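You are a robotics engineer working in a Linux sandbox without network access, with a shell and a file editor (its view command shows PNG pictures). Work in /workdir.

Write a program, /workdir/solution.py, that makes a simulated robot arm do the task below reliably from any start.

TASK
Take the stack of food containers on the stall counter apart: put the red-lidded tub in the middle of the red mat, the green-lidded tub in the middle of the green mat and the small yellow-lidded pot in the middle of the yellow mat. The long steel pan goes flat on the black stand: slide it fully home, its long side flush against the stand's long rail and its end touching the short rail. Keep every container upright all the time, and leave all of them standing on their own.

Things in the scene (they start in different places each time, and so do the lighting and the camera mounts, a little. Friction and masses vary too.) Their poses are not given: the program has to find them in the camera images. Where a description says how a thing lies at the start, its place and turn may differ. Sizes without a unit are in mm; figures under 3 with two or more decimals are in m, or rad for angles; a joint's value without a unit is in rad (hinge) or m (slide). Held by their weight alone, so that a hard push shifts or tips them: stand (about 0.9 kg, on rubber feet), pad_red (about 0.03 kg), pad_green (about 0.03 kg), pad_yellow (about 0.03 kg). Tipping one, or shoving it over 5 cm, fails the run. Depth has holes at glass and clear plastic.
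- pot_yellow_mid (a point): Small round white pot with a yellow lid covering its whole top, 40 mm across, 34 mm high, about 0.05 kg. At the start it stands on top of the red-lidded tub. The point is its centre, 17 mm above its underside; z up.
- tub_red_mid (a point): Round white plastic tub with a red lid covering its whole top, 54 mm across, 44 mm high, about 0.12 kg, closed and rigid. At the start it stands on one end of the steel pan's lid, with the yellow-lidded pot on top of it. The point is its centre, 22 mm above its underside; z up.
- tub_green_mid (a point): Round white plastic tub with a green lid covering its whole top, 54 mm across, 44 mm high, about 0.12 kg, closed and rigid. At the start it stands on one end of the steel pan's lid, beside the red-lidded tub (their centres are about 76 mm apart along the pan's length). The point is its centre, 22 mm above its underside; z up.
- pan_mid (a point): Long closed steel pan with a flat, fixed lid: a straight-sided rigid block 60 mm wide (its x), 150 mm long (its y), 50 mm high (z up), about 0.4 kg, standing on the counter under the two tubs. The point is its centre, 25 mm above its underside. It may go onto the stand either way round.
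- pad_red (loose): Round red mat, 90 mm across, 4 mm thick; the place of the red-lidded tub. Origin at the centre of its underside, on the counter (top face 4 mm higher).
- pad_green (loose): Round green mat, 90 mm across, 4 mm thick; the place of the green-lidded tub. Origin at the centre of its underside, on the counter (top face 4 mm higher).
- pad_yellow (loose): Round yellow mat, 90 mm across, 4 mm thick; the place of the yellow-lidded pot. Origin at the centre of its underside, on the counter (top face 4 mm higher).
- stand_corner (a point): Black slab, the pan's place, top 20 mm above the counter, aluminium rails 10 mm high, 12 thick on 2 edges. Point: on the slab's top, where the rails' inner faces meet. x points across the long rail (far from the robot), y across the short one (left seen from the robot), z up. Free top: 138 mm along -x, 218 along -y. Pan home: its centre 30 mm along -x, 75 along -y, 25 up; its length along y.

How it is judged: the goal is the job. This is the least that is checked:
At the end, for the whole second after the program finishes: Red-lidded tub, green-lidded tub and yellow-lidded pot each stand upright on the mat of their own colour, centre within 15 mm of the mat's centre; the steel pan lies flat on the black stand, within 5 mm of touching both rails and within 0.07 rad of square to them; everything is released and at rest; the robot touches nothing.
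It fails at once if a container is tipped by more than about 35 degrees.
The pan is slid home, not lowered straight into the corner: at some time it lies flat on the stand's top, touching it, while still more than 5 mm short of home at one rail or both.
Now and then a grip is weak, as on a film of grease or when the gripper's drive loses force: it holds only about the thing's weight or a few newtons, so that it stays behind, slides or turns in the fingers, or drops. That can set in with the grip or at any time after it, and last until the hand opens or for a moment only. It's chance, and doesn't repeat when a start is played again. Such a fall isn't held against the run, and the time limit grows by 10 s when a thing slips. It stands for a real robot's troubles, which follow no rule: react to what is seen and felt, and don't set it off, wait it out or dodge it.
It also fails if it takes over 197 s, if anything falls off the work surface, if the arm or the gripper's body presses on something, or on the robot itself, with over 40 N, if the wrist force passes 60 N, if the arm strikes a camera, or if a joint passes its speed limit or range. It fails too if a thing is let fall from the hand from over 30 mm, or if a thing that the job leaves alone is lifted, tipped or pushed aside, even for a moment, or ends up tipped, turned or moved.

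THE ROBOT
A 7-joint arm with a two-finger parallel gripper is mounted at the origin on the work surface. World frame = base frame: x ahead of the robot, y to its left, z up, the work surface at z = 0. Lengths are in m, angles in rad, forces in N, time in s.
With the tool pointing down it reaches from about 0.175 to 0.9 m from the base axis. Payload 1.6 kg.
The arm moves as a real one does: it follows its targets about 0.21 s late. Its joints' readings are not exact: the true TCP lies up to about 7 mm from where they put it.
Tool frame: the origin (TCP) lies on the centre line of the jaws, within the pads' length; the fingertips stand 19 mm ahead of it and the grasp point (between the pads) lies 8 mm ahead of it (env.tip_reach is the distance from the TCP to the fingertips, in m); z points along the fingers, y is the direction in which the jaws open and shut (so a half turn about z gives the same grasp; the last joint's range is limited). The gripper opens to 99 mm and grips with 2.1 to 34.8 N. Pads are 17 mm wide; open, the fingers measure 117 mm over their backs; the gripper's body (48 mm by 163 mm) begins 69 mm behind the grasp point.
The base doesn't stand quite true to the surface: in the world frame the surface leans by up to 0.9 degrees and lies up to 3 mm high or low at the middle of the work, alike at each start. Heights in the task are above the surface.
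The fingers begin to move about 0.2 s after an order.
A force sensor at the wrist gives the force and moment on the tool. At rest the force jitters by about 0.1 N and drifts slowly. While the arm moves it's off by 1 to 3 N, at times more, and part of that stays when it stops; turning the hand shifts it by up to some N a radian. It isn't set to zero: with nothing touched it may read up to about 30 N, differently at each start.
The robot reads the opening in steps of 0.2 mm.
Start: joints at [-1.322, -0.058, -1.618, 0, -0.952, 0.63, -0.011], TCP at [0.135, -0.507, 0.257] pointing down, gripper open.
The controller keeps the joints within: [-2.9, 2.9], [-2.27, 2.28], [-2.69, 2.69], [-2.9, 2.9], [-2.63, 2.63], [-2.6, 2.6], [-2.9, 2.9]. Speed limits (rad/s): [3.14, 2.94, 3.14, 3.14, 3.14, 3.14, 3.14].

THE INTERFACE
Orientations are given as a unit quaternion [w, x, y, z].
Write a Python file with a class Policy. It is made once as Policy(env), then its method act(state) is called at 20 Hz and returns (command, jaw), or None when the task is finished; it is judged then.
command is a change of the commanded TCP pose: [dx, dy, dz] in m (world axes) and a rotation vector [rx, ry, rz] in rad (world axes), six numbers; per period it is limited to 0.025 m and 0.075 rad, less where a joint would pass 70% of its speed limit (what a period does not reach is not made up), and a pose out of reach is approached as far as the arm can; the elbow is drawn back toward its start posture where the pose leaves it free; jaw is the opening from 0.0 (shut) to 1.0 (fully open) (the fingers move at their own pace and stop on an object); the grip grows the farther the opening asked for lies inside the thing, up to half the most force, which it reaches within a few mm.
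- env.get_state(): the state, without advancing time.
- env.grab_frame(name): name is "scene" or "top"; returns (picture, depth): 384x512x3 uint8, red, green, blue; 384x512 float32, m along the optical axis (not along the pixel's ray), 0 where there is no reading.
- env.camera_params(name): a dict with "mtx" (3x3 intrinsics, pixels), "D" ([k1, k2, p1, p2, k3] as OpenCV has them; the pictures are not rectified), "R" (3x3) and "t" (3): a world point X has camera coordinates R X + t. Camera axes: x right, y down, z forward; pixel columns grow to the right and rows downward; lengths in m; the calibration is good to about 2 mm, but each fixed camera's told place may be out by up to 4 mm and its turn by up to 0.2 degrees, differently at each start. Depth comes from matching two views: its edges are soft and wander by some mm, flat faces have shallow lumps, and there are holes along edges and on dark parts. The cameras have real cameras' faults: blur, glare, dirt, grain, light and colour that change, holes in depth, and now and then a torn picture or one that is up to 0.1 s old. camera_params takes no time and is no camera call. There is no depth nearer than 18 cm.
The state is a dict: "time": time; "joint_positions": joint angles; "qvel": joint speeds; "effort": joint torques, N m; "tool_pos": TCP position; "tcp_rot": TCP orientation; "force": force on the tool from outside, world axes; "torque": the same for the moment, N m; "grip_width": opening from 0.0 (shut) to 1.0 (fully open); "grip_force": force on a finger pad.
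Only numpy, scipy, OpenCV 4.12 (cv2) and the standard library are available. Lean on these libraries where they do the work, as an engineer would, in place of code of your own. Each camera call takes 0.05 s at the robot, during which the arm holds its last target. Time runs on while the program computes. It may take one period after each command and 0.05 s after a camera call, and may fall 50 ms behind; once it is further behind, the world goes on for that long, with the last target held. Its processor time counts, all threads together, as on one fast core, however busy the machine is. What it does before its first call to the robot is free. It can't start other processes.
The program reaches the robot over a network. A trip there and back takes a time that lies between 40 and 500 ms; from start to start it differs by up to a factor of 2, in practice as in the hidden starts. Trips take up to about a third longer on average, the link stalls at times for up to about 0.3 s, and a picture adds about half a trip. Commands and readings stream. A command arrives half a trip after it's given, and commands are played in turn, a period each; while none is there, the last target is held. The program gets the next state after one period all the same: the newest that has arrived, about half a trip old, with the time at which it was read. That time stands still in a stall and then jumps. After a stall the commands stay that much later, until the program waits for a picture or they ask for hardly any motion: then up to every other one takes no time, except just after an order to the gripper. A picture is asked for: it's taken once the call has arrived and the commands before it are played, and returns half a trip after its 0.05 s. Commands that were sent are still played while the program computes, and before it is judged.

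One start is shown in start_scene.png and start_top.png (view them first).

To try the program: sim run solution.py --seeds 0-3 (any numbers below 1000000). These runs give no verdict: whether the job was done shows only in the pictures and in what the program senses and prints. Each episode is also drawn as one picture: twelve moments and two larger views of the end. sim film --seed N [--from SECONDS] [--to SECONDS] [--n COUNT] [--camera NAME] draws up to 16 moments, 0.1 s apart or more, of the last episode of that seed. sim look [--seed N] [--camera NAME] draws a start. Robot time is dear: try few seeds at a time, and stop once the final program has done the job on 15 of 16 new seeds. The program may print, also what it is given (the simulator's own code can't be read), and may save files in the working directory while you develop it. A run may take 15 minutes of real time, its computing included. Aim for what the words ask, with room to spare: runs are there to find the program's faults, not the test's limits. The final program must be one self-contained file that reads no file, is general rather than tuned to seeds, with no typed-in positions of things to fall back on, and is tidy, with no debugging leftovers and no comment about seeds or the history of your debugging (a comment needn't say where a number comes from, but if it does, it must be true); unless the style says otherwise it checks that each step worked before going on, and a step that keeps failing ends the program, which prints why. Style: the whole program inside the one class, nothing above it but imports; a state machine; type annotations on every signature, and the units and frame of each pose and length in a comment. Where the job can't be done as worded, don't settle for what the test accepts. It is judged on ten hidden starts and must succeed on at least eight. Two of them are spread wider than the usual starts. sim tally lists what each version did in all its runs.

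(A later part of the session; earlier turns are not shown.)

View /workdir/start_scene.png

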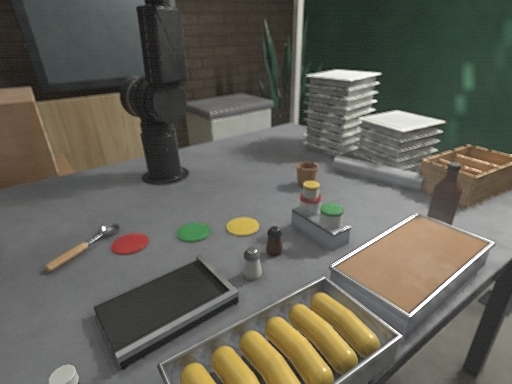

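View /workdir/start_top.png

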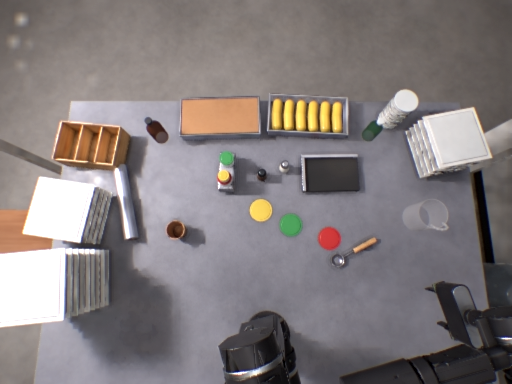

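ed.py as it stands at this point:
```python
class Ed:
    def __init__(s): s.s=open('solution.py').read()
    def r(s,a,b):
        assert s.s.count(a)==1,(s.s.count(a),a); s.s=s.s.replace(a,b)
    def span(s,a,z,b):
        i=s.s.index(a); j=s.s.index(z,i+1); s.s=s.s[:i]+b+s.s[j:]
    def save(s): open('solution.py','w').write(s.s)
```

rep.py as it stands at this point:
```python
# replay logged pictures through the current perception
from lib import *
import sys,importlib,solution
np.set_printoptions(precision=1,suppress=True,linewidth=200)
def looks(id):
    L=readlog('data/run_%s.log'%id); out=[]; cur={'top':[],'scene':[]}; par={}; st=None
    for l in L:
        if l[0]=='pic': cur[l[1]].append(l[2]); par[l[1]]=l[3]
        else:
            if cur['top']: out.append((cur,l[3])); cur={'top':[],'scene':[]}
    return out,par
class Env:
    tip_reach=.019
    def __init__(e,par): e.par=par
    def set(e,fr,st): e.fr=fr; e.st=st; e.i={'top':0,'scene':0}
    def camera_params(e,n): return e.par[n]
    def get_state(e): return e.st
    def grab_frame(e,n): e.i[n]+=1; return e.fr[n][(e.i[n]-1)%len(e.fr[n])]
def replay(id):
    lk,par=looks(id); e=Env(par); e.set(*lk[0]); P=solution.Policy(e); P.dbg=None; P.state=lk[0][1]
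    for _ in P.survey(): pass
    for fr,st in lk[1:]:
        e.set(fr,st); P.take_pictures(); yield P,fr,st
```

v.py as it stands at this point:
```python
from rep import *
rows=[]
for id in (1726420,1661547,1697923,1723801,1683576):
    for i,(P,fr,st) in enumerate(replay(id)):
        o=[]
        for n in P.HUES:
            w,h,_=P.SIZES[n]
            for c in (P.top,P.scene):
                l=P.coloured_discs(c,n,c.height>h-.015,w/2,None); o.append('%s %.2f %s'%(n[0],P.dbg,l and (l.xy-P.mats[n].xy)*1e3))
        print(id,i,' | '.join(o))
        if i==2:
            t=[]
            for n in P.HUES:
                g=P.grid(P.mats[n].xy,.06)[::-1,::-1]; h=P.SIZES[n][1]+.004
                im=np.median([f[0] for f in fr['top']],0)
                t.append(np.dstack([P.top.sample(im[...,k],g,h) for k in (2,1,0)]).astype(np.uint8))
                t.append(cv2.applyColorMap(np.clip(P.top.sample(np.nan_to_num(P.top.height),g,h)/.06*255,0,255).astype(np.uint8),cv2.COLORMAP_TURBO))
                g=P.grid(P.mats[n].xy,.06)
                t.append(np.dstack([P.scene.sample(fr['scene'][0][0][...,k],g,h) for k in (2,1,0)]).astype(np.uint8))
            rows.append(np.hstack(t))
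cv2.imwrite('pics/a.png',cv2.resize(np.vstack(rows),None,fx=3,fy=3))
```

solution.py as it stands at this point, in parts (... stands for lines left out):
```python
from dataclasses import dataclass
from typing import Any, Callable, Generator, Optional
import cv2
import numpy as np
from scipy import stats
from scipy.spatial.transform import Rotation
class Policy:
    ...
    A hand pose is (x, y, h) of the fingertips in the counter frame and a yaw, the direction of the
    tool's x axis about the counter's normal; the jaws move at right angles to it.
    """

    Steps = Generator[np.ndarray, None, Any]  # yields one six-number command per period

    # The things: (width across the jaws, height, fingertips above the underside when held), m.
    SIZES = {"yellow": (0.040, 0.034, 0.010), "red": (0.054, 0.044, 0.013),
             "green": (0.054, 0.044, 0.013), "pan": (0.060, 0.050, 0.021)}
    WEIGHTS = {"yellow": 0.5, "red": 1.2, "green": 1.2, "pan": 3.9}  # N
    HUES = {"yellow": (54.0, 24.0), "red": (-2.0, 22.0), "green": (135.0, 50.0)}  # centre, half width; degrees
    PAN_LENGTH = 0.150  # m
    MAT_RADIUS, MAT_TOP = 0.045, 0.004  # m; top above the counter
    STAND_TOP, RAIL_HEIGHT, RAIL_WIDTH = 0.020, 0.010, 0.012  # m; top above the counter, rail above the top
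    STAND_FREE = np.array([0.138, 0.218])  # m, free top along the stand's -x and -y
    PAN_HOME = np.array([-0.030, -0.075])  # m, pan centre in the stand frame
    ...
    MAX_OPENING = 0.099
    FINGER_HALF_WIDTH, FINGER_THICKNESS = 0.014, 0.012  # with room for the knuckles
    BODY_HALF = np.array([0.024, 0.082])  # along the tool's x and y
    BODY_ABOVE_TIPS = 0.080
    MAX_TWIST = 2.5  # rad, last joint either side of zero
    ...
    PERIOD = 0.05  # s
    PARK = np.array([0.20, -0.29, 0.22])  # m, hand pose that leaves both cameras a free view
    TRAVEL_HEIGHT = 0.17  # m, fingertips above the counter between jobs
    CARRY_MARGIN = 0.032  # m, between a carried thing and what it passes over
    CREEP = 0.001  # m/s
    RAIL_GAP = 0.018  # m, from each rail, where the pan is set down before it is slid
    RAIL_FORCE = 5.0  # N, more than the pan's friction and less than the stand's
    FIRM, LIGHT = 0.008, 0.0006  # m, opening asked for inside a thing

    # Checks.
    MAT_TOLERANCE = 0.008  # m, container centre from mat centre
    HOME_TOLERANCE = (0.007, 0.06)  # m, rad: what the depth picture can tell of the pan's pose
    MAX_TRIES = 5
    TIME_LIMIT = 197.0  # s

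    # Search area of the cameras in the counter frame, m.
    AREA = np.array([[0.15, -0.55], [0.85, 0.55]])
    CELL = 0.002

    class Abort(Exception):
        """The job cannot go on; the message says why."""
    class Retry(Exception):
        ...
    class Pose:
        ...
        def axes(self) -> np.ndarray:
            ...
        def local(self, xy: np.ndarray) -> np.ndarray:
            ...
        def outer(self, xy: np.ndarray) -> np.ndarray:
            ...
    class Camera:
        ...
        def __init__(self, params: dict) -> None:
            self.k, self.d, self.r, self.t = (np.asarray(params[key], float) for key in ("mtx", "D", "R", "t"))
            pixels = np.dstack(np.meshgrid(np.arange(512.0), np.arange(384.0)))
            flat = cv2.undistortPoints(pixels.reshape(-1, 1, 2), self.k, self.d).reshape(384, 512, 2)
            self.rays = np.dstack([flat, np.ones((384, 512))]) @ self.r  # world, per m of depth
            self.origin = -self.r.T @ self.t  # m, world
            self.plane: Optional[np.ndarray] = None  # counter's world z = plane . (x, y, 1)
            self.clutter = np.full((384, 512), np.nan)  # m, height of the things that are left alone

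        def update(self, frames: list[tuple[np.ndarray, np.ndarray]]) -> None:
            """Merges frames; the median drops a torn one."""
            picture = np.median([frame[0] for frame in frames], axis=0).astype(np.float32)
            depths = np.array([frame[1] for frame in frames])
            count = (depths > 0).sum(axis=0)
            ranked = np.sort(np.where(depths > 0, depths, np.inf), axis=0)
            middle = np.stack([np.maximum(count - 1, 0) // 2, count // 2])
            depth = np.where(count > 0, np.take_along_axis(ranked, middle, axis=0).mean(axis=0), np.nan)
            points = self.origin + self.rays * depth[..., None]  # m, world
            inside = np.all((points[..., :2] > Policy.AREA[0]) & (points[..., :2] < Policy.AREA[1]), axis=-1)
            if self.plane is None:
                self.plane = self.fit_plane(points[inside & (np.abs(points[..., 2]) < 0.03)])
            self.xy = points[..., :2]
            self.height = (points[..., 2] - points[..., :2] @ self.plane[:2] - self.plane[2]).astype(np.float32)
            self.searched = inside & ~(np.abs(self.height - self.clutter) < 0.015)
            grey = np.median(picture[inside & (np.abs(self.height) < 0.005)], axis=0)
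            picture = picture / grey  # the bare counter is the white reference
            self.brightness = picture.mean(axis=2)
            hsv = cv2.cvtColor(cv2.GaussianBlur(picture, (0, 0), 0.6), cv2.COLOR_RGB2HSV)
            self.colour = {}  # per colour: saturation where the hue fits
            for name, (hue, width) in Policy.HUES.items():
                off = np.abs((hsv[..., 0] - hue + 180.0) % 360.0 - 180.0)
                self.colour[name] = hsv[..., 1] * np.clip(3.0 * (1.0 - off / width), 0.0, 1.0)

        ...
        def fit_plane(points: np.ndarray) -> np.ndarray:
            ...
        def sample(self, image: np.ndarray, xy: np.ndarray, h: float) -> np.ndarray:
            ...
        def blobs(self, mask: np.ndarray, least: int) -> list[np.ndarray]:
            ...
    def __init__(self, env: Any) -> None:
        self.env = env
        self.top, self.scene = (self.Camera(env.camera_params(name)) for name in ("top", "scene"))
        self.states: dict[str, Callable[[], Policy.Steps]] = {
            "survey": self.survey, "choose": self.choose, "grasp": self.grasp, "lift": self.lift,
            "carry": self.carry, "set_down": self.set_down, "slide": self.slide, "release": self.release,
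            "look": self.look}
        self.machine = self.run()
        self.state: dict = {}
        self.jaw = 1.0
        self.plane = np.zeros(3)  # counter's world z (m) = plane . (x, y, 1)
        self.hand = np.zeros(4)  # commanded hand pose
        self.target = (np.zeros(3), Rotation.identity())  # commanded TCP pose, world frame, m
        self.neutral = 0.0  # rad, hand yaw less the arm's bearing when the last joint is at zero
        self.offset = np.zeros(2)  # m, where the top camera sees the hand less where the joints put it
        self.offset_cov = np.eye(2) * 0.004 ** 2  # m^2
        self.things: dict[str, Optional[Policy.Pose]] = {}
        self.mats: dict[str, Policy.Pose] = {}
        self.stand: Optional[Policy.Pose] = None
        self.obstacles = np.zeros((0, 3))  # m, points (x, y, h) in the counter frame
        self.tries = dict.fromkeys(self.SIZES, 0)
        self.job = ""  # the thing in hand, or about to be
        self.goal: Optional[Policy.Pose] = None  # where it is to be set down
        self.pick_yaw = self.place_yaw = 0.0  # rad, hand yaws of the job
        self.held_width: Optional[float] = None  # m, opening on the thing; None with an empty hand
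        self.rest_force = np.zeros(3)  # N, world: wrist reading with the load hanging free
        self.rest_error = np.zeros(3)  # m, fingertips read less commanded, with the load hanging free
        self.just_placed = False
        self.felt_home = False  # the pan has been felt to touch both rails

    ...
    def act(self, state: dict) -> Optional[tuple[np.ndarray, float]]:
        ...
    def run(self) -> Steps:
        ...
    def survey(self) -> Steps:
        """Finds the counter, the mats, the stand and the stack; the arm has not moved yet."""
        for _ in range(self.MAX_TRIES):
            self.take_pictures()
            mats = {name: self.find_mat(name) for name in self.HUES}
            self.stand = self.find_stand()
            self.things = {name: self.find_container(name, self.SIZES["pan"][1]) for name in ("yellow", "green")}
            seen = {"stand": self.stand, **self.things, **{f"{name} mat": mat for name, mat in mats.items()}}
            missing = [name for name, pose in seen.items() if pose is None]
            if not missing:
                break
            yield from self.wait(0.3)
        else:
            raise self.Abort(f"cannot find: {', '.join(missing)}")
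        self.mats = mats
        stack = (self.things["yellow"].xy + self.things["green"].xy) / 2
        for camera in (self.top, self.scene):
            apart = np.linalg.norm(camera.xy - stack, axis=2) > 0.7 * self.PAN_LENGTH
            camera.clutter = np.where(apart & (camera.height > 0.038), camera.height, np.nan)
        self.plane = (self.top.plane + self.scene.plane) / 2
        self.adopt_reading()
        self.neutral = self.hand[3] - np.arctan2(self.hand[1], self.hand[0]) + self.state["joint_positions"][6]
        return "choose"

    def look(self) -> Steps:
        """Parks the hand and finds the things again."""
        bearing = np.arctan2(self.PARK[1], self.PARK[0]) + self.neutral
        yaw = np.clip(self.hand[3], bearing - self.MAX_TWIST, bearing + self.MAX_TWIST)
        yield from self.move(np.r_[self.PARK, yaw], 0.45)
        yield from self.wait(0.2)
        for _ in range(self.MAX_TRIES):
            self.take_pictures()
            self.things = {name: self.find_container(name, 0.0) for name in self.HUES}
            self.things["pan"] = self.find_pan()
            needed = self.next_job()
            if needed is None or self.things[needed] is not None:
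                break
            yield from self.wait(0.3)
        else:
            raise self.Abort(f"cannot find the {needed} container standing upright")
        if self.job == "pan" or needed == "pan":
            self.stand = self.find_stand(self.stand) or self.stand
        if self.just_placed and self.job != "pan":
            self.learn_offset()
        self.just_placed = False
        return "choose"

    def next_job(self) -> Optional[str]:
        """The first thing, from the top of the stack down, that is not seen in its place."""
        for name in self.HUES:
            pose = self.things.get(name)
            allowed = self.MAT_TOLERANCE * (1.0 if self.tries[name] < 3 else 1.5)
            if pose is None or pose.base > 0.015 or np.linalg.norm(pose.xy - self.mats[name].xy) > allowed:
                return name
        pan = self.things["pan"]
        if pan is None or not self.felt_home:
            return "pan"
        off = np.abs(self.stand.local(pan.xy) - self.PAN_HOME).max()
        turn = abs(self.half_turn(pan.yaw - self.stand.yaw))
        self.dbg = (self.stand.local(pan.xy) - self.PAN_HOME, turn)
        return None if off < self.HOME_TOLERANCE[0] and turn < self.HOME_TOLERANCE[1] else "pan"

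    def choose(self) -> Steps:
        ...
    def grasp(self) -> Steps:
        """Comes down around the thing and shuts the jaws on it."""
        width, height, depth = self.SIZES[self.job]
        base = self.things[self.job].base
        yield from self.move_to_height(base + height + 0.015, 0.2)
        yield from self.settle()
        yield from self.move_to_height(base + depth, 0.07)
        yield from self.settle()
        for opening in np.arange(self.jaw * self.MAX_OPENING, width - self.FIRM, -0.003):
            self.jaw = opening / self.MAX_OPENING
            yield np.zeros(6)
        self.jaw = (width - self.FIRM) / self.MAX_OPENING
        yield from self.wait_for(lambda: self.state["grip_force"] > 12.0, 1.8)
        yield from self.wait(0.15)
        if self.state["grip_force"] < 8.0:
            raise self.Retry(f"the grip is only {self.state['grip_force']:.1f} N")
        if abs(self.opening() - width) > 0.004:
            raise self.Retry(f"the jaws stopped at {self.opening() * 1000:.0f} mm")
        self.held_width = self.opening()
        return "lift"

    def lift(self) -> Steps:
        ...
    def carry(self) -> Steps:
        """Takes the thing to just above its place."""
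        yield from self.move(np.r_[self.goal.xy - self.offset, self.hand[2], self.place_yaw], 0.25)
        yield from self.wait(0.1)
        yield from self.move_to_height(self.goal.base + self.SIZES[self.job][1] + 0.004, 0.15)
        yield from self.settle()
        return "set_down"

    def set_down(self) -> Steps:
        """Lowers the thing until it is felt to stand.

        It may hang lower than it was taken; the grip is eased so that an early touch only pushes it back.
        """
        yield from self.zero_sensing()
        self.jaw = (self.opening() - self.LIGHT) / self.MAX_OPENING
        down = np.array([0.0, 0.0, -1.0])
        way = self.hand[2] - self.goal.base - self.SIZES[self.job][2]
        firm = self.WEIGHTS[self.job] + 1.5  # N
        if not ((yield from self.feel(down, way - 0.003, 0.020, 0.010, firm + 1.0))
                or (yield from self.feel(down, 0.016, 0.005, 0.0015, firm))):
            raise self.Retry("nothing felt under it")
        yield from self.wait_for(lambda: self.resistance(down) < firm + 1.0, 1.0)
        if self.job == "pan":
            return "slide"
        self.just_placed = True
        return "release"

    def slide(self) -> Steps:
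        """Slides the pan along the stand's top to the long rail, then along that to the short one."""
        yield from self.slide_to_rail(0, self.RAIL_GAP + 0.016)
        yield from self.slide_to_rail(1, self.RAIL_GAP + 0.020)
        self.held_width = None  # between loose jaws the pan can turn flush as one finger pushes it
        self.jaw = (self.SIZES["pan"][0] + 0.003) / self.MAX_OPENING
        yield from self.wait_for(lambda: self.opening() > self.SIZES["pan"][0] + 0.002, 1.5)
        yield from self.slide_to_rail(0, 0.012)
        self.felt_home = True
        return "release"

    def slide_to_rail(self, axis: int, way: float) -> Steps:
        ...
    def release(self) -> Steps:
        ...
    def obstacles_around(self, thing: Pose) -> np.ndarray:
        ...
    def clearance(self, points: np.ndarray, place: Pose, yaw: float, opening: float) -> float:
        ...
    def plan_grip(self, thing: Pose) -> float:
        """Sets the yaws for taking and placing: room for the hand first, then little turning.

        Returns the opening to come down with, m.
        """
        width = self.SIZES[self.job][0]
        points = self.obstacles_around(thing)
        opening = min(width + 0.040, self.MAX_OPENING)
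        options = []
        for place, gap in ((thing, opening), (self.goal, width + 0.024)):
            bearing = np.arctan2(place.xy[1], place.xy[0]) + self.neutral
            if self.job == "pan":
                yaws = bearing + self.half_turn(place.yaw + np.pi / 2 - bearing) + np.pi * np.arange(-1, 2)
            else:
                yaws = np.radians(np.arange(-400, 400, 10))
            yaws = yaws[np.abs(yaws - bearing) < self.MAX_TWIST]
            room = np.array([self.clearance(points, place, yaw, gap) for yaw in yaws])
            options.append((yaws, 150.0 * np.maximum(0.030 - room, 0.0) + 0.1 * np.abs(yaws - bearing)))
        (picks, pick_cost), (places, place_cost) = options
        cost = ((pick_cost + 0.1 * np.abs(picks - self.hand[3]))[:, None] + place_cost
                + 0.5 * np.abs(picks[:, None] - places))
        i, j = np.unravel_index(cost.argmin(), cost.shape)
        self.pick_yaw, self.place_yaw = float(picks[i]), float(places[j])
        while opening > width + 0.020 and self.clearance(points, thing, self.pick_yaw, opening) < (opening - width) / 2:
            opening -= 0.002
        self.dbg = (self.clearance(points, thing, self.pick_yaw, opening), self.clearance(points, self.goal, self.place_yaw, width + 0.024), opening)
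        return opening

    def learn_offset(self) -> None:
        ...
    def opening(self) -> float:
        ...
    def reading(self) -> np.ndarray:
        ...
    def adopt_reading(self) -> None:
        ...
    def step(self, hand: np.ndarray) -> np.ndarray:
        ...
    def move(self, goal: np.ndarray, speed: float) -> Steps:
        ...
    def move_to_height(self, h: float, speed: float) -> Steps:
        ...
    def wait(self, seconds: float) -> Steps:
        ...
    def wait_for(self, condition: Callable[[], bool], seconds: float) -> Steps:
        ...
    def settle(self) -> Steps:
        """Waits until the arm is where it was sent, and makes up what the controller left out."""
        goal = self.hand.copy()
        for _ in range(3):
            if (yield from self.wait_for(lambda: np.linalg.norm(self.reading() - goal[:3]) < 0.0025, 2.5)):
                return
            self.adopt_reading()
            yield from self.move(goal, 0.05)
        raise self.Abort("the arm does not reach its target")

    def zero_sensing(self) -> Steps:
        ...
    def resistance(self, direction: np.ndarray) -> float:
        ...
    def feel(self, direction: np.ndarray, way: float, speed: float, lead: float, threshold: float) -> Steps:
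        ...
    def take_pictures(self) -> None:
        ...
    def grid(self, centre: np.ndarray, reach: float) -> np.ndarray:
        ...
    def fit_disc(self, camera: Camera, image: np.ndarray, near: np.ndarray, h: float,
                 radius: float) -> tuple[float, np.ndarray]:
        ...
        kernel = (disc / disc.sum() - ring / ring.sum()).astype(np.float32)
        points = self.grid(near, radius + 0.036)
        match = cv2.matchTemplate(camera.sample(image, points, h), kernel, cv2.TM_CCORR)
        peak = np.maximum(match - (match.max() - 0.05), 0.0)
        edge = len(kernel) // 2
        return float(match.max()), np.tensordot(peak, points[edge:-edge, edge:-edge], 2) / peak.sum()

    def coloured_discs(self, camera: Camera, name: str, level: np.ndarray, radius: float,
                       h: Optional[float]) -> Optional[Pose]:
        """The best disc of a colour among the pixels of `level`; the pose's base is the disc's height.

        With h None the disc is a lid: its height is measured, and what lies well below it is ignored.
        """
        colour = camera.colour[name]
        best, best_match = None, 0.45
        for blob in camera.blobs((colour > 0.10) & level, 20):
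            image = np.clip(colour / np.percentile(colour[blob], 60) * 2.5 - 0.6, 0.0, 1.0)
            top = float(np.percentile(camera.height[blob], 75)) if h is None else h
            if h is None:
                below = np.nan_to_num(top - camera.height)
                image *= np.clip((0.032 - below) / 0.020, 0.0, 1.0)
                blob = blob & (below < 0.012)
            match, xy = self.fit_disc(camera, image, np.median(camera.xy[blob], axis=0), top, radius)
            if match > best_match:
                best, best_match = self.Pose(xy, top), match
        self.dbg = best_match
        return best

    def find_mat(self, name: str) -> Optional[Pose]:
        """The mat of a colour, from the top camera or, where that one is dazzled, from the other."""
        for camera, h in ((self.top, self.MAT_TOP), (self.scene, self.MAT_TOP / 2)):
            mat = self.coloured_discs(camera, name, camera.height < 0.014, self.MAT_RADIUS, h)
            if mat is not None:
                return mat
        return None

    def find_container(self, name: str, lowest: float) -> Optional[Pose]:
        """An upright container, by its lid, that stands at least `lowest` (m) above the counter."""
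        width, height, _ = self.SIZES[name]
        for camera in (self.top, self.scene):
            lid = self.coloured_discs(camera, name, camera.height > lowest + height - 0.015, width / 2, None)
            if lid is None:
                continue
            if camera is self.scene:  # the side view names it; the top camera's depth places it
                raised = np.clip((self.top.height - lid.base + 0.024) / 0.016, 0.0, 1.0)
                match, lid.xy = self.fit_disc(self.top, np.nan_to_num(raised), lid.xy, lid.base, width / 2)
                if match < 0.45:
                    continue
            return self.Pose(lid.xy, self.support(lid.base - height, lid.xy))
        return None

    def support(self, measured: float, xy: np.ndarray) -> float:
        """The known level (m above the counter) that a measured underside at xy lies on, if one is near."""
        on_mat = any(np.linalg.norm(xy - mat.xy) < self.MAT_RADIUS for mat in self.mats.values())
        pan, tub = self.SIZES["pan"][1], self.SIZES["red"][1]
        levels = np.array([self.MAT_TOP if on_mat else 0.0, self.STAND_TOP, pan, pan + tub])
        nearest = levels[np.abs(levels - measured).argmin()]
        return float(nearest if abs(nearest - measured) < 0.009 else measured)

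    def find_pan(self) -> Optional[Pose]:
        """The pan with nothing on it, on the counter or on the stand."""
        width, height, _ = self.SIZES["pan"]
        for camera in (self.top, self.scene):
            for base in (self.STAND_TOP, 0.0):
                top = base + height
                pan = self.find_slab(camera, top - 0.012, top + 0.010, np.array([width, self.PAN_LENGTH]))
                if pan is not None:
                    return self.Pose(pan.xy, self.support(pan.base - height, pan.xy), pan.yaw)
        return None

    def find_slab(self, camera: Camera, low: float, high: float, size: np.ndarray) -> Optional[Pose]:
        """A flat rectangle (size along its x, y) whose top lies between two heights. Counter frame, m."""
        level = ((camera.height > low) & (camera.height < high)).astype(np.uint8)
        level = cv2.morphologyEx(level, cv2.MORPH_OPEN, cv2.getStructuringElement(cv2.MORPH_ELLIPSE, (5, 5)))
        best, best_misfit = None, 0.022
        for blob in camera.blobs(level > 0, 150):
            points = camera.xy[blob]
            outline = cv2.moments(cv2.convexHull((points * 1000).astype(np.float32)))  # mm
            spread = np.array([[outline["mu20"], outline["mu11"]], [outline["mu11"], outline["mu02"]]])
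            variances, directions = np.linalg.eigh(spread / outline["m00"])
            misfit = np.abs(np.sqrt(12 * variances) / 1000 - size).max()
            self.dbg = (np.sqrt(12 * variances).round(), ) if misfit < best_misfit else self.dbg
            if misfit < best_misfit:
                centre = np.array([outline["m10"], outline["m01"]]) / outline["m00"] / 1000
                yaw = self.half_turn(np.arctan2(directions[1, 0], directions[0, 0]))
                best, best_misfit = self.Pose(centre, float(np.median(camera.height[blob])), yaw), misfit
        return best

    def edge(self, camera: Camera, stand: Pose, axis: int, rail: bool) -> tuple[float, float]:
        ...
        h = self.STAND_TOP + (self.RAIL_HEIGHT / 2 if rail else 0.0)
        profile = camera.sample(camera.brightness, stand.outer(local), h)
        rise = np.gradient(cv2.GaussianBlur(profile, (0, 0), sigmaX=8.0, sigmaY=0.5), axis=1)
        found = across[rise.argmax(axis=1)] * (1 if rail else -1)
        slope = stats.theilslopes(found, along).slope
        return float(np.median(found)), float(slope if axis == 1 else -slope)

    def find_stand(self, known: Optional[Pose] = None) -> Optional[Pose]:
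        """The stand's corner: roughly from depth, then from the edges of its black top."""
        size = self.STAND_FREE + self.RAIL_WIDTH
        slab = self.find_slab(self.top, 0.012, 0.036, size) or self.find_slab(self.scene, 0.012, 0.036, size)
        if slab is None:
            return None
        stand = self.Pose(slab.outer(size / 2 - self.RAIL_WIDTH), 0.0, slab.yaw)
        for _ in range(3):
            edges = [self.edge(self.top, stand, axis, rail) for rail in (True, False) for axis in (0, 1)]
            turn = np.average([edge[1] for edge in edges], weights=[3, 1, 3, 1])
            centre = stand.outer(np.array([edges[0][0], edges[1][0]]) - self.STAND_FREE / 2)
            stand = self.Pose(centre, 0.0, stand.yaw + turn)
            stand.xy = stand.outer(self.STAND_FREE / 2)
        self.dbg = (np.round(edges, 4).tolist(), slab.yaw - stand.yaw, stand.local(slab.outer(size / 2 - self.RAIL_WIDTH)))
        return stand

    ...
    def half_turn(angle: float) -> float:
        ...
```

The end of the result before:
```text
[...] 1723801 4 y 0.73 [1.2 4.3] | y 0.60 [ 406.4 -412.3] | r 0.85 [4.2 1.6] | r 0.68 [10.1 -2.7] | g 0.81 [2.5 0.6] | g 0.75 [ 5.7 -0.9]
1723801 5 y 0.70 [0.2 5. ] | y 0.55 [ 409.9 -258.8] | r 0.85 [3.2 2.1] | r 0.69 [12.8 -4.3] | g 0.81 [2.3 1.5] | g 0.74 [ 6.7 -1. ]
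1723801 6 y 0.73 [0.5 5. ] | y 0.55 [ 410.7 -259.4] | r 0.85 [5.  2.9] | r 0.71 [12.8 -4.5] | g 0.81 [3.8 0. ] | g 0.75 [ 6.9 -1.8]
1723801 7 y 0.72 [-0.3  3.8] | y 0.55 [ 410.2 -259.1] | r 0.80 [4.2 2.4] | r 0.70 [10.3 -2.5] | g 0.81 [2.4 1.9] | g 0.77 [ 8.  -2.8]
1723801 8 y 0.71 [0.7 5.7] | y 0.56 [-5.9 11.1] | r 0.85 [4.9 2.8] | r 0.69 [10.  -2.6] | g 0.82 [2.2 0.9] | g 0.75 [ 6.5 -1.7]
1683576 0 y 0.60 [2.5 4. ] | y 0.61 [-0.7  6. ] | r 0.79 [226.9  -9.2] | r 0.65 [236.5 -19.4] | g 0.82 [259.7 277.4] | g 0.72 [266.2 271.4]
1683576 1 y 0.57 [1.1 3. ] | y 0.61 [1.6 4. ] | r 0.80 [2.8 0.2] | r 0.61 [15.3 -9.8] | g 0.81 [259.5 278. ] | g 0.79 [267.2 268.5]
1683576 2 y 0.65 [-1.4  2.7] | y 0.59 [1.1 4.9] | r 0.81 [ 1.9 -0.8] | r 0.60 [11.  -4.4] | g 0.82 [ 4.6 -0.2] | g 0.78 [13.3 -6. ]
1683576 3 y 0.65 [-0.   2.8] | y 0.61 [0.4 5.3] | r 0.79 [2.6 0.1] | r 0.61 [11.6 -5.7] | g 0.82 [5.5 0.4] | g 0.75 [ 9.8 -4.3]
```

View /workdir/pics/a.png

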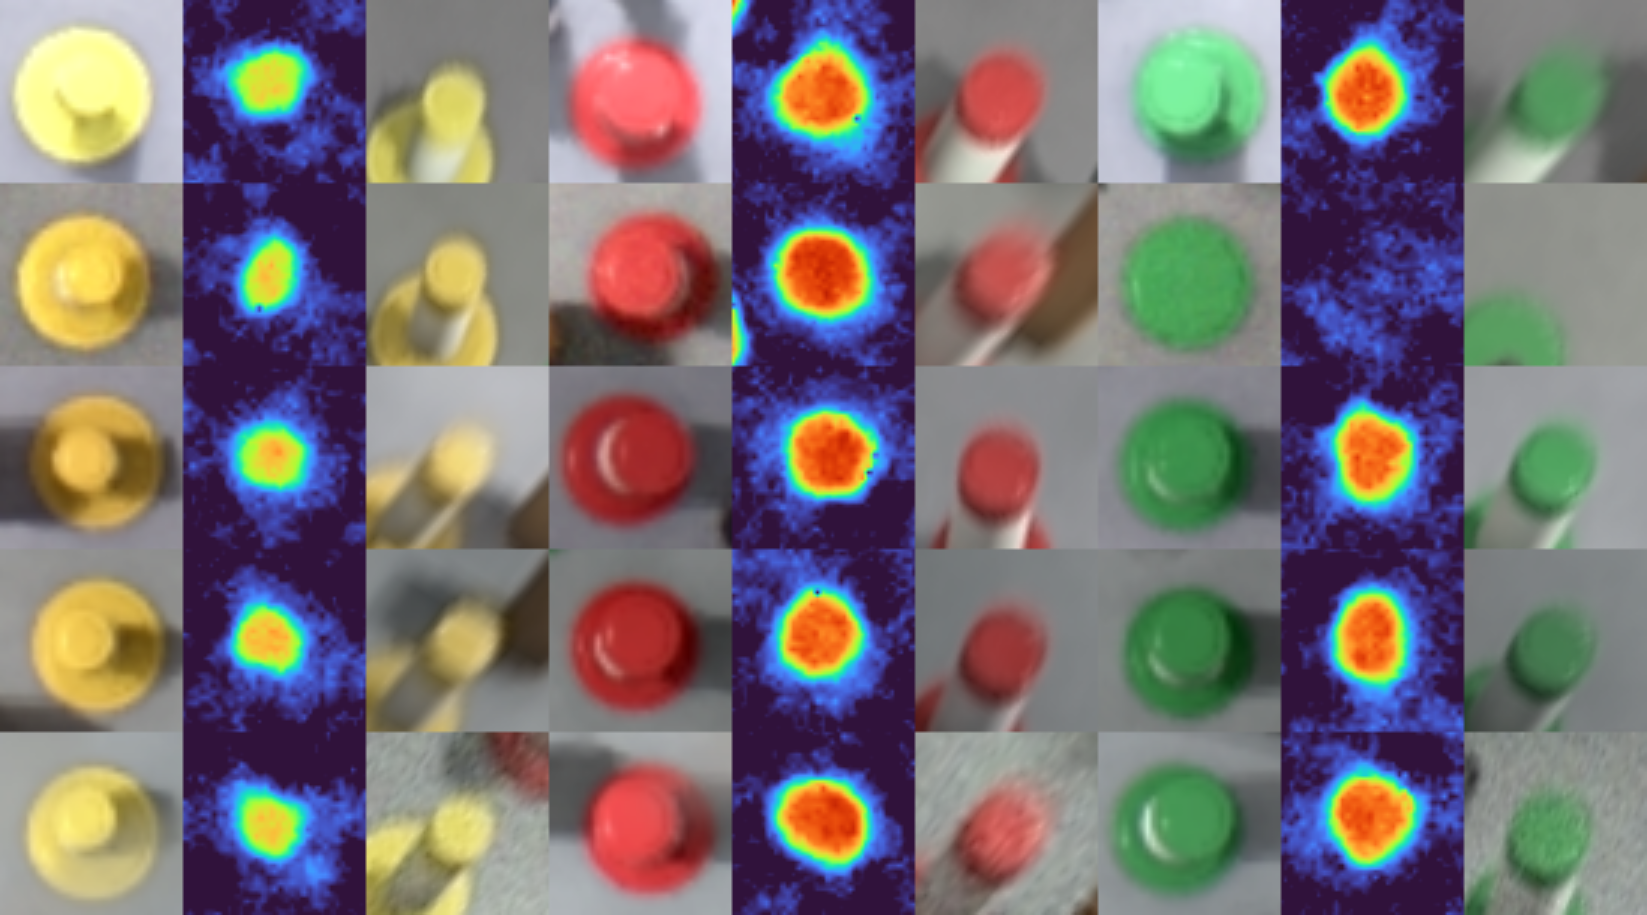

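```bash
cd /workdir; python3 - <<'E'
from ed import Ed
e=Ed()
e.r('"red": (0.054, 0.044, 0.013)','"red": (0.054, 0.044, 0.015)'); e.r('"green": (0.054, 0.044, 0.013)','"green": (0.054, 0.044, 0.015)')
e.r("    FIRM, LIGHT = 0.008, 0.0006  # m, opening asked for inside a thing\n","    SQUEEZE = 0.008  # m, opening asked for inside a thing\n    WEAK_GRIP = 8.0  # N on a pad; a sound grip gives about twice that\n")
e.s=e.s.replace("self.FIRM","self.SQUEEZE")
e.r("self.state[\"grip_force\"] > 12.0, 1.8","self.state[\"grip_force\"] > self.WEAK_GRIP, 1.8")
e.r("self.state[\"grip_force\"] < 8.0","self.state[\"grip_force\"] < self.WEAK_GRIP")
e.r("    MAT_TOLERANCE = 0.008  # m, container centre from mat centre\n","    MAT_TOLERANCE = (0.009, 0.013)  # m from the mat's centre: just after placing; later, or short of time\n")
e.r("    TIME_LIMIT = 197.0  # s\n","    SHORT_OF_TIME = 100.0  # s\n")
e.r("            allowed = self.MAT_TOLERANCE * (1.0 if self.tries[name] < 3 else 1.5)\n","""            strict = name == self.job and self.tries[name] < 3 and self.state["time"] < self.SHORT_OF_TIME
            allowed = self.MAT_TOLERANCE[0 if strict else 1]
""")
e.r("""        if self.job == "pan" or needed == "pan":
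            self.stand = self.find_stand(self.stand) or self.stand
""","")
e.r("self.just_placed and self.job != \"pan\":","self.just_placed:")
e.r(", known: Optional[Pose] = None","")
e.r("for _ in range(3):\n            edges","for _ in range(4):\n            edges")
# clutter
e.r("np.full((384, 512), np.nan)  # m, height of the things that are left alone","np.full((384, 512), -np.inf)  # m, per pixel: height of the things that are left alone")
e.r("inside & ~(np.abs(self.height - self.clutter) < 0.015)","inside & (self.height > self.clutter + 0.010)")
e.r("""            camera.clutter = np.where(apart & (camera.height > 0.038), camera.height, np.nan)
""","""            clutter = np.where(apart & (camera.height > 0.040), camera.height, -1.0).astype(np.float32)
            camera.clutter = cv2.dilate(clutter, np.ones((7, 7), np.uint8))
""")
e.r("np.full((384, 512), -np.inf)","np.full((384, 512), -1.0)")
e.span("    def coloured_discs(","    def find_mat(",'''    def coloured_disc(self, camera: Camera, name: str, level: np.ndarray, h: Optional[float]) -> Optional[Pose]:
        """The best disc of a colour among the pixels of `level`; the pose's base is the disc's height.

        A mat lies h (m) above the counter. With h None the disc is a lid: its height is measured, and
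        only the container's upper half counts, which tells the lid from the mat beneath it.
        """
        width, height, _ = self.SIZES[name]
        colour = camera.colour[name]
        best, best_match = None, 0.45
        for blob in camera.blobs((colour > 0.10) & level, 20):
            image = np.clip(colour / np.percentile(colour[blob], 60) * 2.5 - 0.6, 0.0, 1.0)
            top, radius = h, self.MAT_RADIUS
            if h is None:
                top, radius = float(np.percentile(camera.height[blob], 85)), width / 2
                below = np.nan_to_num(top - camera.height)
                image *= np.clip((height / 2 - below) / 0.012 + 0.5, 0.0, 1.0)
                blob = blob & (below < 0.012)
            match, xy = self.fit_disc(camera, image, np.median(camera.xy[blob], axis=0), top, radius)
            if match > best_match:
                best, best_match = self.Pose(xy, top), match
        self.dbg = best_match
        return best

''')
e.r("self.coloured_discs(camera, name, camera.height < 0.014, self.MAT_RADIUS, h)","self.coloured_disc(camera, name, camera.height < 0.014, h)")
e.r("self.coloured_discs(camera, name, camera.height > lowest + height - 0.015, width / 2, None)","self.coloured_disc(camera, name, camera.height > lowest + height - 0.015, None)")
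e.span("    def find_pan(","    def find_slab(",'''    def find_pan(self) -> Optional[Pose]:
        """The pan with nothing on it: first anything of its size above the rails, then its top alone."""
        width, height, _ = self.SIZES["pan"]
        size = np.array([width, self.PAN_LENGTH])
        for camera in (self.top, self.scene):
            pan = self.find_slab(camera, 0.040, 0.100, size)
            if pan is not None:
                pan = self.find_slab(camera, pan.base - 0.016, 0.100, size) or pan
                return self.Pose(pan.xy, self.support(pan.base - height, pan.xy), pan.yaw)
        return None

''')
e.r("float(np.median(camera.height[blob])), yaw)","float(np.percentile(camera.height[blob], 60)), yaw)")
e.r("self.SIZES[self.job][1] + 0.004, 0.15)","self.SIZES[self.job][1] + 0.003, 0.15)")
e.span("    def set_down(","    def slide(",'''    def set_down(self) -> Steps:
        """Lowers the thing until it is felt to stand; feels all the way, as it may have slid down the pads."""
        yield from self.zero_sensing()
        way = self.hand[2] - self.goal.base - self.SIZES[self.job][2]
        firm = self.WEIGHTS[self.job] + 1.5  # N
        if not ((yield from self.feel(self.DOWN, way - 0.002, 0.012, 0.0032, firm + 1.0))
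                or (yield from self.feel(self.DOWN, 0.015, 0.005, 0.0015, firm))):
            raise self.Retry("nothing felt under it")
        yield from self.wait_for(lambda: self.resistance(self.DOWN) < firm + 1.0, 1.0)
        if self.goal is self.things[self.job]:
            raise self.Retry("put back, as the grip had weakened")
        if self.job == "pan":
            return "slide"
        self.just_placed = True
        return "release"

''')
e.r("""        yield from self.settle()
        return "carry\"""","""        yield from self.settle()
        if self.state["grip_force"] < self.WEAK_GRIP:
            self.goal, self.place_yaw = thing, self.pick_yaw
        return "carry\"""")
e.r("    CREEP =","    DOWN = np.array([0.0, 0.0, -1.0])\n    CREEP =")
e.r("""        yield from self.move_to_height(base + depth, 0.07)
""","""        if self.cramped:
            yield from self.zero_sensing()
            if (yield from self.feel(self.DOWN, self.hand[2] - base - depth, 0.012, 0.0032, 3.0)):
                raise self.Retry("the fingers met something on the way down")
        yield from self.move_to_height(base + depth, 0.07)
""")
e.r("        self.dbg = (self.clearance","        self.cramped = self.clearance(points, thing, self.pick_yaw, opening) < 0.006\n        self.dbg = (self.clearance")
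e.r("        self.held_width: Opt","        self.cramped = False  # the fingers have little room beside the thing\n        self.held_width: Opt")
e.save()
E
cat > v.py <<'E'
from rep import *
for id in (1726420,1661547,1697923,1723801,1683576):
    for i,(P,fr,st) in enumerate(replay(id)):
        o=[]
        for n in P.HUES:
            w,h,_=P.SIZES[n]
            for c in (P.top,P.scene):
                l=P.coloured_disc(c,n,c.height>h-.015,None); o.append('%s %.2f %s %s'%(n[0],P.dbg,l and ((l.xy-P.mats[n].xy)*1e3).round(), l and round((l.base-h)*1e3)))
        p=P.find_pan(); 
        if p: o.append('pan %s %.3f %.0f'%((P.stand.local(p.xy)-P.PAN_HOME)*1e3,P.half_turn(p.yaw-P.stand.yaw),p.base*1e3))
        p=p and P.find_slab(P.scene,p.base+.04,.1,np.array([.06,.15]))
        if p: o.append('span %s %.3f'%((P.stand.local(p.xy)-P.PAN_HOME)*1e3,P.half_turn(p.yaw-P.stand.yaw)))
        o.append(str(np.array([P.edge(P.top,P.stand,a,False)[0] for a in (0,1)])*1e3))
        print(id,i,'|'.join(o))
E
python3 v.py
```

```text
1726420 0 y 0.83 [6. 4.] 4|y 0.64 [11. -5.] 3|r 0.83 [  92. -133.] 49|r 0.73 [ 100. -138.] 51|g 0.85 [ 229. -458.] 50|g 0.77 [ 238. -464.] 52|pan [ -39.3 -545.6] -0.147 35|[-7.6 -2.2]
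1726420 1 y 0.78 [7. 2.] 3|y 0.60 [ 9. -4.] 4|r 0.86 [-1.  0.] 5|r 0.69 [ 5. -5.] 4|g 0.84 [ 229. -459.] 50|g 0.79 [ 239. -465.] 52|pan [ -40.6 -544. ] -0.198 0|span [ -46.1 -542.6] -0.256|[-7.6 -2.2]
1726420 2 y 0.77 [6. 3.] 3|y 0.63 [15. -5.] 5|r 0.81 [-2.  0.] 4|r 0.70 [ 5. -6.] 4|g 0.84 [-0.  5.] 5|g 0.60 [7. 0.] 6|pan [ -40.8 -540.7] -0.216 0|span [ -43.4 -541.3] -0.232|[-7.6 -2.2]
1726420 3 y 0.80 [7. 2.] 1|y 0.66 [14. -6.] 4|r 0.85 [-1.  1.] 4|r 0.71 [ 6. -7.] 5|g 0.85 [-0.  5.] 4|g 0.64 [5. 2.] 5|pan [ 2.  -0.2] -0.005 20|span [ 1.6 -1.1] 0.035|[-6.4 -2. ]
1726420 4 y 0.75 [7. 2.] 1|y 0.63 [ 6. -2.] 3|r 0.81 [-1.  1.] 5|r 0.70 [ 6. -5.] 4|g 0.84 [0. 5.] 5|g 0.65 [ 6. -0.] 5|pan [  6.8 -14.4] 0.003 20|span [  7.9 -15.9] 0.070|[ 1.1 -2.9]
1726420 5 y 0.79 [-1.  4.] 3|y 0.62 [ 3. -3.] 2|r 0.84 [-3.  1.] 4|r 0.68 [ 5. -6.] 5|g 0.84 [-0.  4.] 4|g 0.62 [6. 1.] 6|pan [  7.  -15.2] 0.053 20|span [  7.6 -20.3] 0.040|[ 1.2 -2.9]
1726420 6 y 0.81 [-1.  4.] 1|y 0.65 [ 7. -6.] 4|r 0.81 [-2.  2.] 4|r 0.70 [ 6. -6.] 4|g 0.85 [-0.  5.] 5|g 0.62 [ 8. -2.] 7|pan [-16.6 -15.5] 0.156 20|span [-16.5 -21.1] 0.247|[ 2.1 -2.9]
1661547 0 y 0.76 [5. 7.] 3|y 0.57 [1. 3.] 3|r 0.84 [ 225. -450.] 50|r 0.79 [ 232. -451.] 51|g 0.83 [ 146. -125.] 49|g 0.76 [ 153. -129.] 51|pan [ -19.1 -385.2] -0.103 35|[-5.3 -7. ]
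1661547 1 y 0.76 [1. 3.] 5|y 0.64 [-1. -3.] 4|r 0.85 [ 225. -448.] 49|r 0.80 [ 232. -451.] 51|g 0.85 [ 148. -126.] 50|g 0.75 [ 153. -129.] 51|pan [ -19.3 -386.3] -0.094 36|[-5.4 -5.4]
1661547 2 y 0.75 [-1.  3.] 4|y 0.63 [ 5. -3.] 4|r 0.84 [ 0. -0.] 8|r 0.58 [ 2. -2.] 2|g 0.80 [ 148. -125.] 49|g 0.75 [ 153. -129.] 52|pan [ -21.7 -385.9] -0.135 0|span [ -31.5 -385.4] -0.104|[-5.4 -5.9]
1661547 3 y 0.78 [-1.  3.] 1|y 0.66 [ 2. -3.] 4|r 0.84 [ 0. -0.] 8|r 0.57 [ 7. -7.] 2|g 0.86 [-0. -3.] 5|g 0.77 [ 4. -7.] 5|pan [ -23.3 -387.6] -0.102 0|span [ -29.4 -384.9] -0.103|[-5.4 -6.5]
1661547 4 y 0.76 [1. 2.] 2|y 0.65 [ 1. -3.] 4|r 0.84 [-0. -1.] 8|r 0.60 [1. 0.] 3|g 0.84 [-1. -3.] 5|g 0.75 [ 2. -5.] 3|pan [ 0.4 -1.6] 0.014 20|span [-5.9 -1.7] -0.009|[-5.3 -5.9]
1661547 5 y 0.74 [-2.  3.] 3|y 0.63 [ 5. -5.] 4|r 0.85 [-0. -0.] 7|r 0.59 [ 3. -2.] 3|g 0.84 [-0. -3.] 4|g 0.78 [ 7. -9.] 6|pan [ 19.  -39.5] -0.203 20|span [ 12.4 -31.6] -0.070|[-5.4 -3.5]
1661547 6 y 0.78 [-1.  3.] 3|y 0.63 [ 2. -1.] 5|r 0.84 [0. 0.] 8|r 0.61 [ 8. -5.] 3|g 0.85 [ 0. -3.] 5|g 0.76 [ 2. -5.] 3|pan [ 19.6 -41.9] -0.208 20|span [ 12.2 -31.6] -0.090|[-5.4 -5.1]
1661547 7 y 0.79 [0. 4.] 4|y 0.65 [ 5. -4.] 5|r 0.82 [ 1. -1.] 8|r 0.59 [ 5. -5.] 4|g 0.85 [-1. -3.] 5|g 0.76 [ 5. -7.] 5|pan [ 19.  -42.6] -0.208 29|span [ 19. -40.] -0.152|[-5.2 -3.7]
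1697923 0 y 0.81 [-1.  3.] 3|y 0.57 [-1.  4.] 4|r 0.83 [332.  73.] 52|r 0.78 [340.  70.] 50|g 0.85 [ 182. -178.] 50|g 0.83 [ 191. -178.] 51|pan [ -10.3 -352.5] -0.952 36|[-6.4 -2.8]
1697923 1 y 0.82 [-1.  2.] 4|y 0.57 [1. 3.] 3|r 0.86 [ 2. -4.] 6|r 0.71 [16. -7.] 7|g 0.85 [ 183. -178.] 51|g 0.82 [ 191. -178.] 51|pan [ -12.6 -355.1] -0.932 20|[-6.3 -2.9]
1697923 2 y 0.82 [0. 1.] 5|y 0.56 [2. 0.] 6|r 0.86 [ 2. -4.] 7|r 0.72 [18. -7.] 7|g 0.83 [ 1. -0.] 3|g 0.75 [13. -5.] 8|pan [ -10.3 -352. ] -0.998 0|span [ -13.1 -347.2] -0.993|[-6.4 -3. ]
1723801 0 y 0.81 [0. 4.] 6|y 0.58 [0. 6.] 6|r 0.83 [233. 238.] 54|r 0.63 [242. 232.] 52|g 0.86 [ 52. 176.] 50|g 0.73 [ 61. 169.] 51|pan [ 63.3 402.3] 1.289 36|[-4.4  0.5]
1723801 1 y 0.80 [0. 4.] 4|y 0.55 [10. -1.] 5|r 0.86 [5. 1.] 6|r 0.70 [11. -3.] 5|g 0.81 [ 52. 177.] 50|g 0.73 [ 61. 169.] 51|pan [ 67.8 400.5] 1.292 0|span [ 69.6 403.8] 1.245|[-4.4  0.4]
1723801 2 y 0.81 [0. 4.] 6|y 0.58 [-5. 11.] 6|r 0.86 [4. 2.] 4|r 0.68 [12. -4.] 6|g 0.79 [1. 1.] 4|g 0.74 [ 6. -1.] 2|pan [ 68.9 399.2] 1.321 0|span [ 67.6 404.3] 1.236|[-4.5  0.6]
1723801 3 y 0.83 [-1.  4.] 4|y 0.58 [-1.  6.] 4|r 0.86 [3. 3.] 6|r 0.69 [12. -3.] 5|g 0.85 [2. 2.] 4|g 0.75 [ 9. -3.] 4|pan [0.4 2. ] 0.047 20|span [-0.7  0.9] -0.001|[-4.2  1.6]
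1723801 4 y 0.84 [1. 4.] 6|y 0.57 [-1.  5.] 4|r 0.87 [4. 2.] 5|r 0.68 [11. -3.] 5|g 0.82 [2. 0.] 6|g 0.75 [ 6. -1.] 2|pan [ 33.9 -66.4] -0.484 30|span [ 33.4 -65.1] -0.481|[-3.4  1.7]
1723801 5 y 0.83 [0. 5.] 5|y 0.54 [2. 6.] 4|r 0.87 [3. 2.] 5|r 0.70 [14. -5.] 6|g 0.82 [2. 2.] 5|g 0.75 [ 8. -2.] 3|pan [ 36.  -65.2] -0.429 30|span [ 33.9 -64.2] -0.470|[-3.4  1.7]
1723801 6 y 0.84 [1. 5.] 4|y 0.59 [-1.  4.] 6|r 0.87 [5. 3.] 5|r 0.71 [14. -5.] 5|g 0.83 [4. 0.] 4|g 0.75 [ 8. -2.] 3|pan [ 34.  -67.2] -0.459 31|span [ 33.3 -64.3] -0.471|[-3.3  1.7]
1723801 7 y 0.83 [-0.  4.] 5|y 0.59 [-5.  8.] 6|r 0.82 [4. 3.] 4|r 0.71 [11. -3.] 3|g 0.83 [2. 2.] 7|g 0.78 [ 8. -3.] 3|pan [ 34.5 -65.8] -0.460 30|span [ 33.  -64.5] -0.463|[-3.4  1.7]
1723801 8 y 0.81 [-0.  5.] 5|y 0.61 [-3.  7.] 6|r 0.86 [5. 3.] 5|r 0.70 [11. -3.] 3|g 0.84 [2. 1.] 4|g 0.75 [ 7. -2.] 2|pan [ 34.3 -67. ] -0.456 29|span [ 32.5 -63.6] -0.476|[-3.4  1.7]
1683576 0 y 0.80 [2. 4.] 2|y 0.63 [2. 4.] 3|r 0.79 [226.  -9.] 51|r 0.65 [238. -21.] 53|g 0.82 [259. 278.] 50|g 0.72 [267. 271.] 51|pan [-29.2 337.2] 0.758 33|span [-35.7 337.1] 0.861|[-5.8 -0.9]
1683576 1 y 0.81 [0. 3.] 2|y 0.66 [4. 2.] 5|r 0.81 [3. 0.] 8|r 0.61 [ 18. -12.] 8|g 0.80 [259. 278.] 50|g 0.80 [268. 267.] 52|pan [-28.5 335.6] 0.837 0|span [-21.9 330.7] 0.663|[-5.8 -0.9]
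1683576 2 y 0.80 [-1.  3.] 4|y 0.61 [4. 3.] 6|r 0.83 [ 2. -1.] 7|r 0.60 [13. -6.] 6|g 0.84 [5. 0.] 4|g 0.78 [14. -6.] 5|pan [-30.8 335.7] 0.811 0|span [-31.9 332.1] 0.790|[-5.8 -1. ]
1683576 3 y 0.83 [-1.  2.] 4|y 0.64 [4. 3.] 5|r 0.81 [2. 0.] 6|r 0.61 [13. -7.] 6|g 0.85 [5. 1.] 5|g 0.75 [11. -5.] 4|pan [-0.2 -4.5] 0.012 20|span [-3.3 -0.9] -0.007|[-5.8 -0.5]
```

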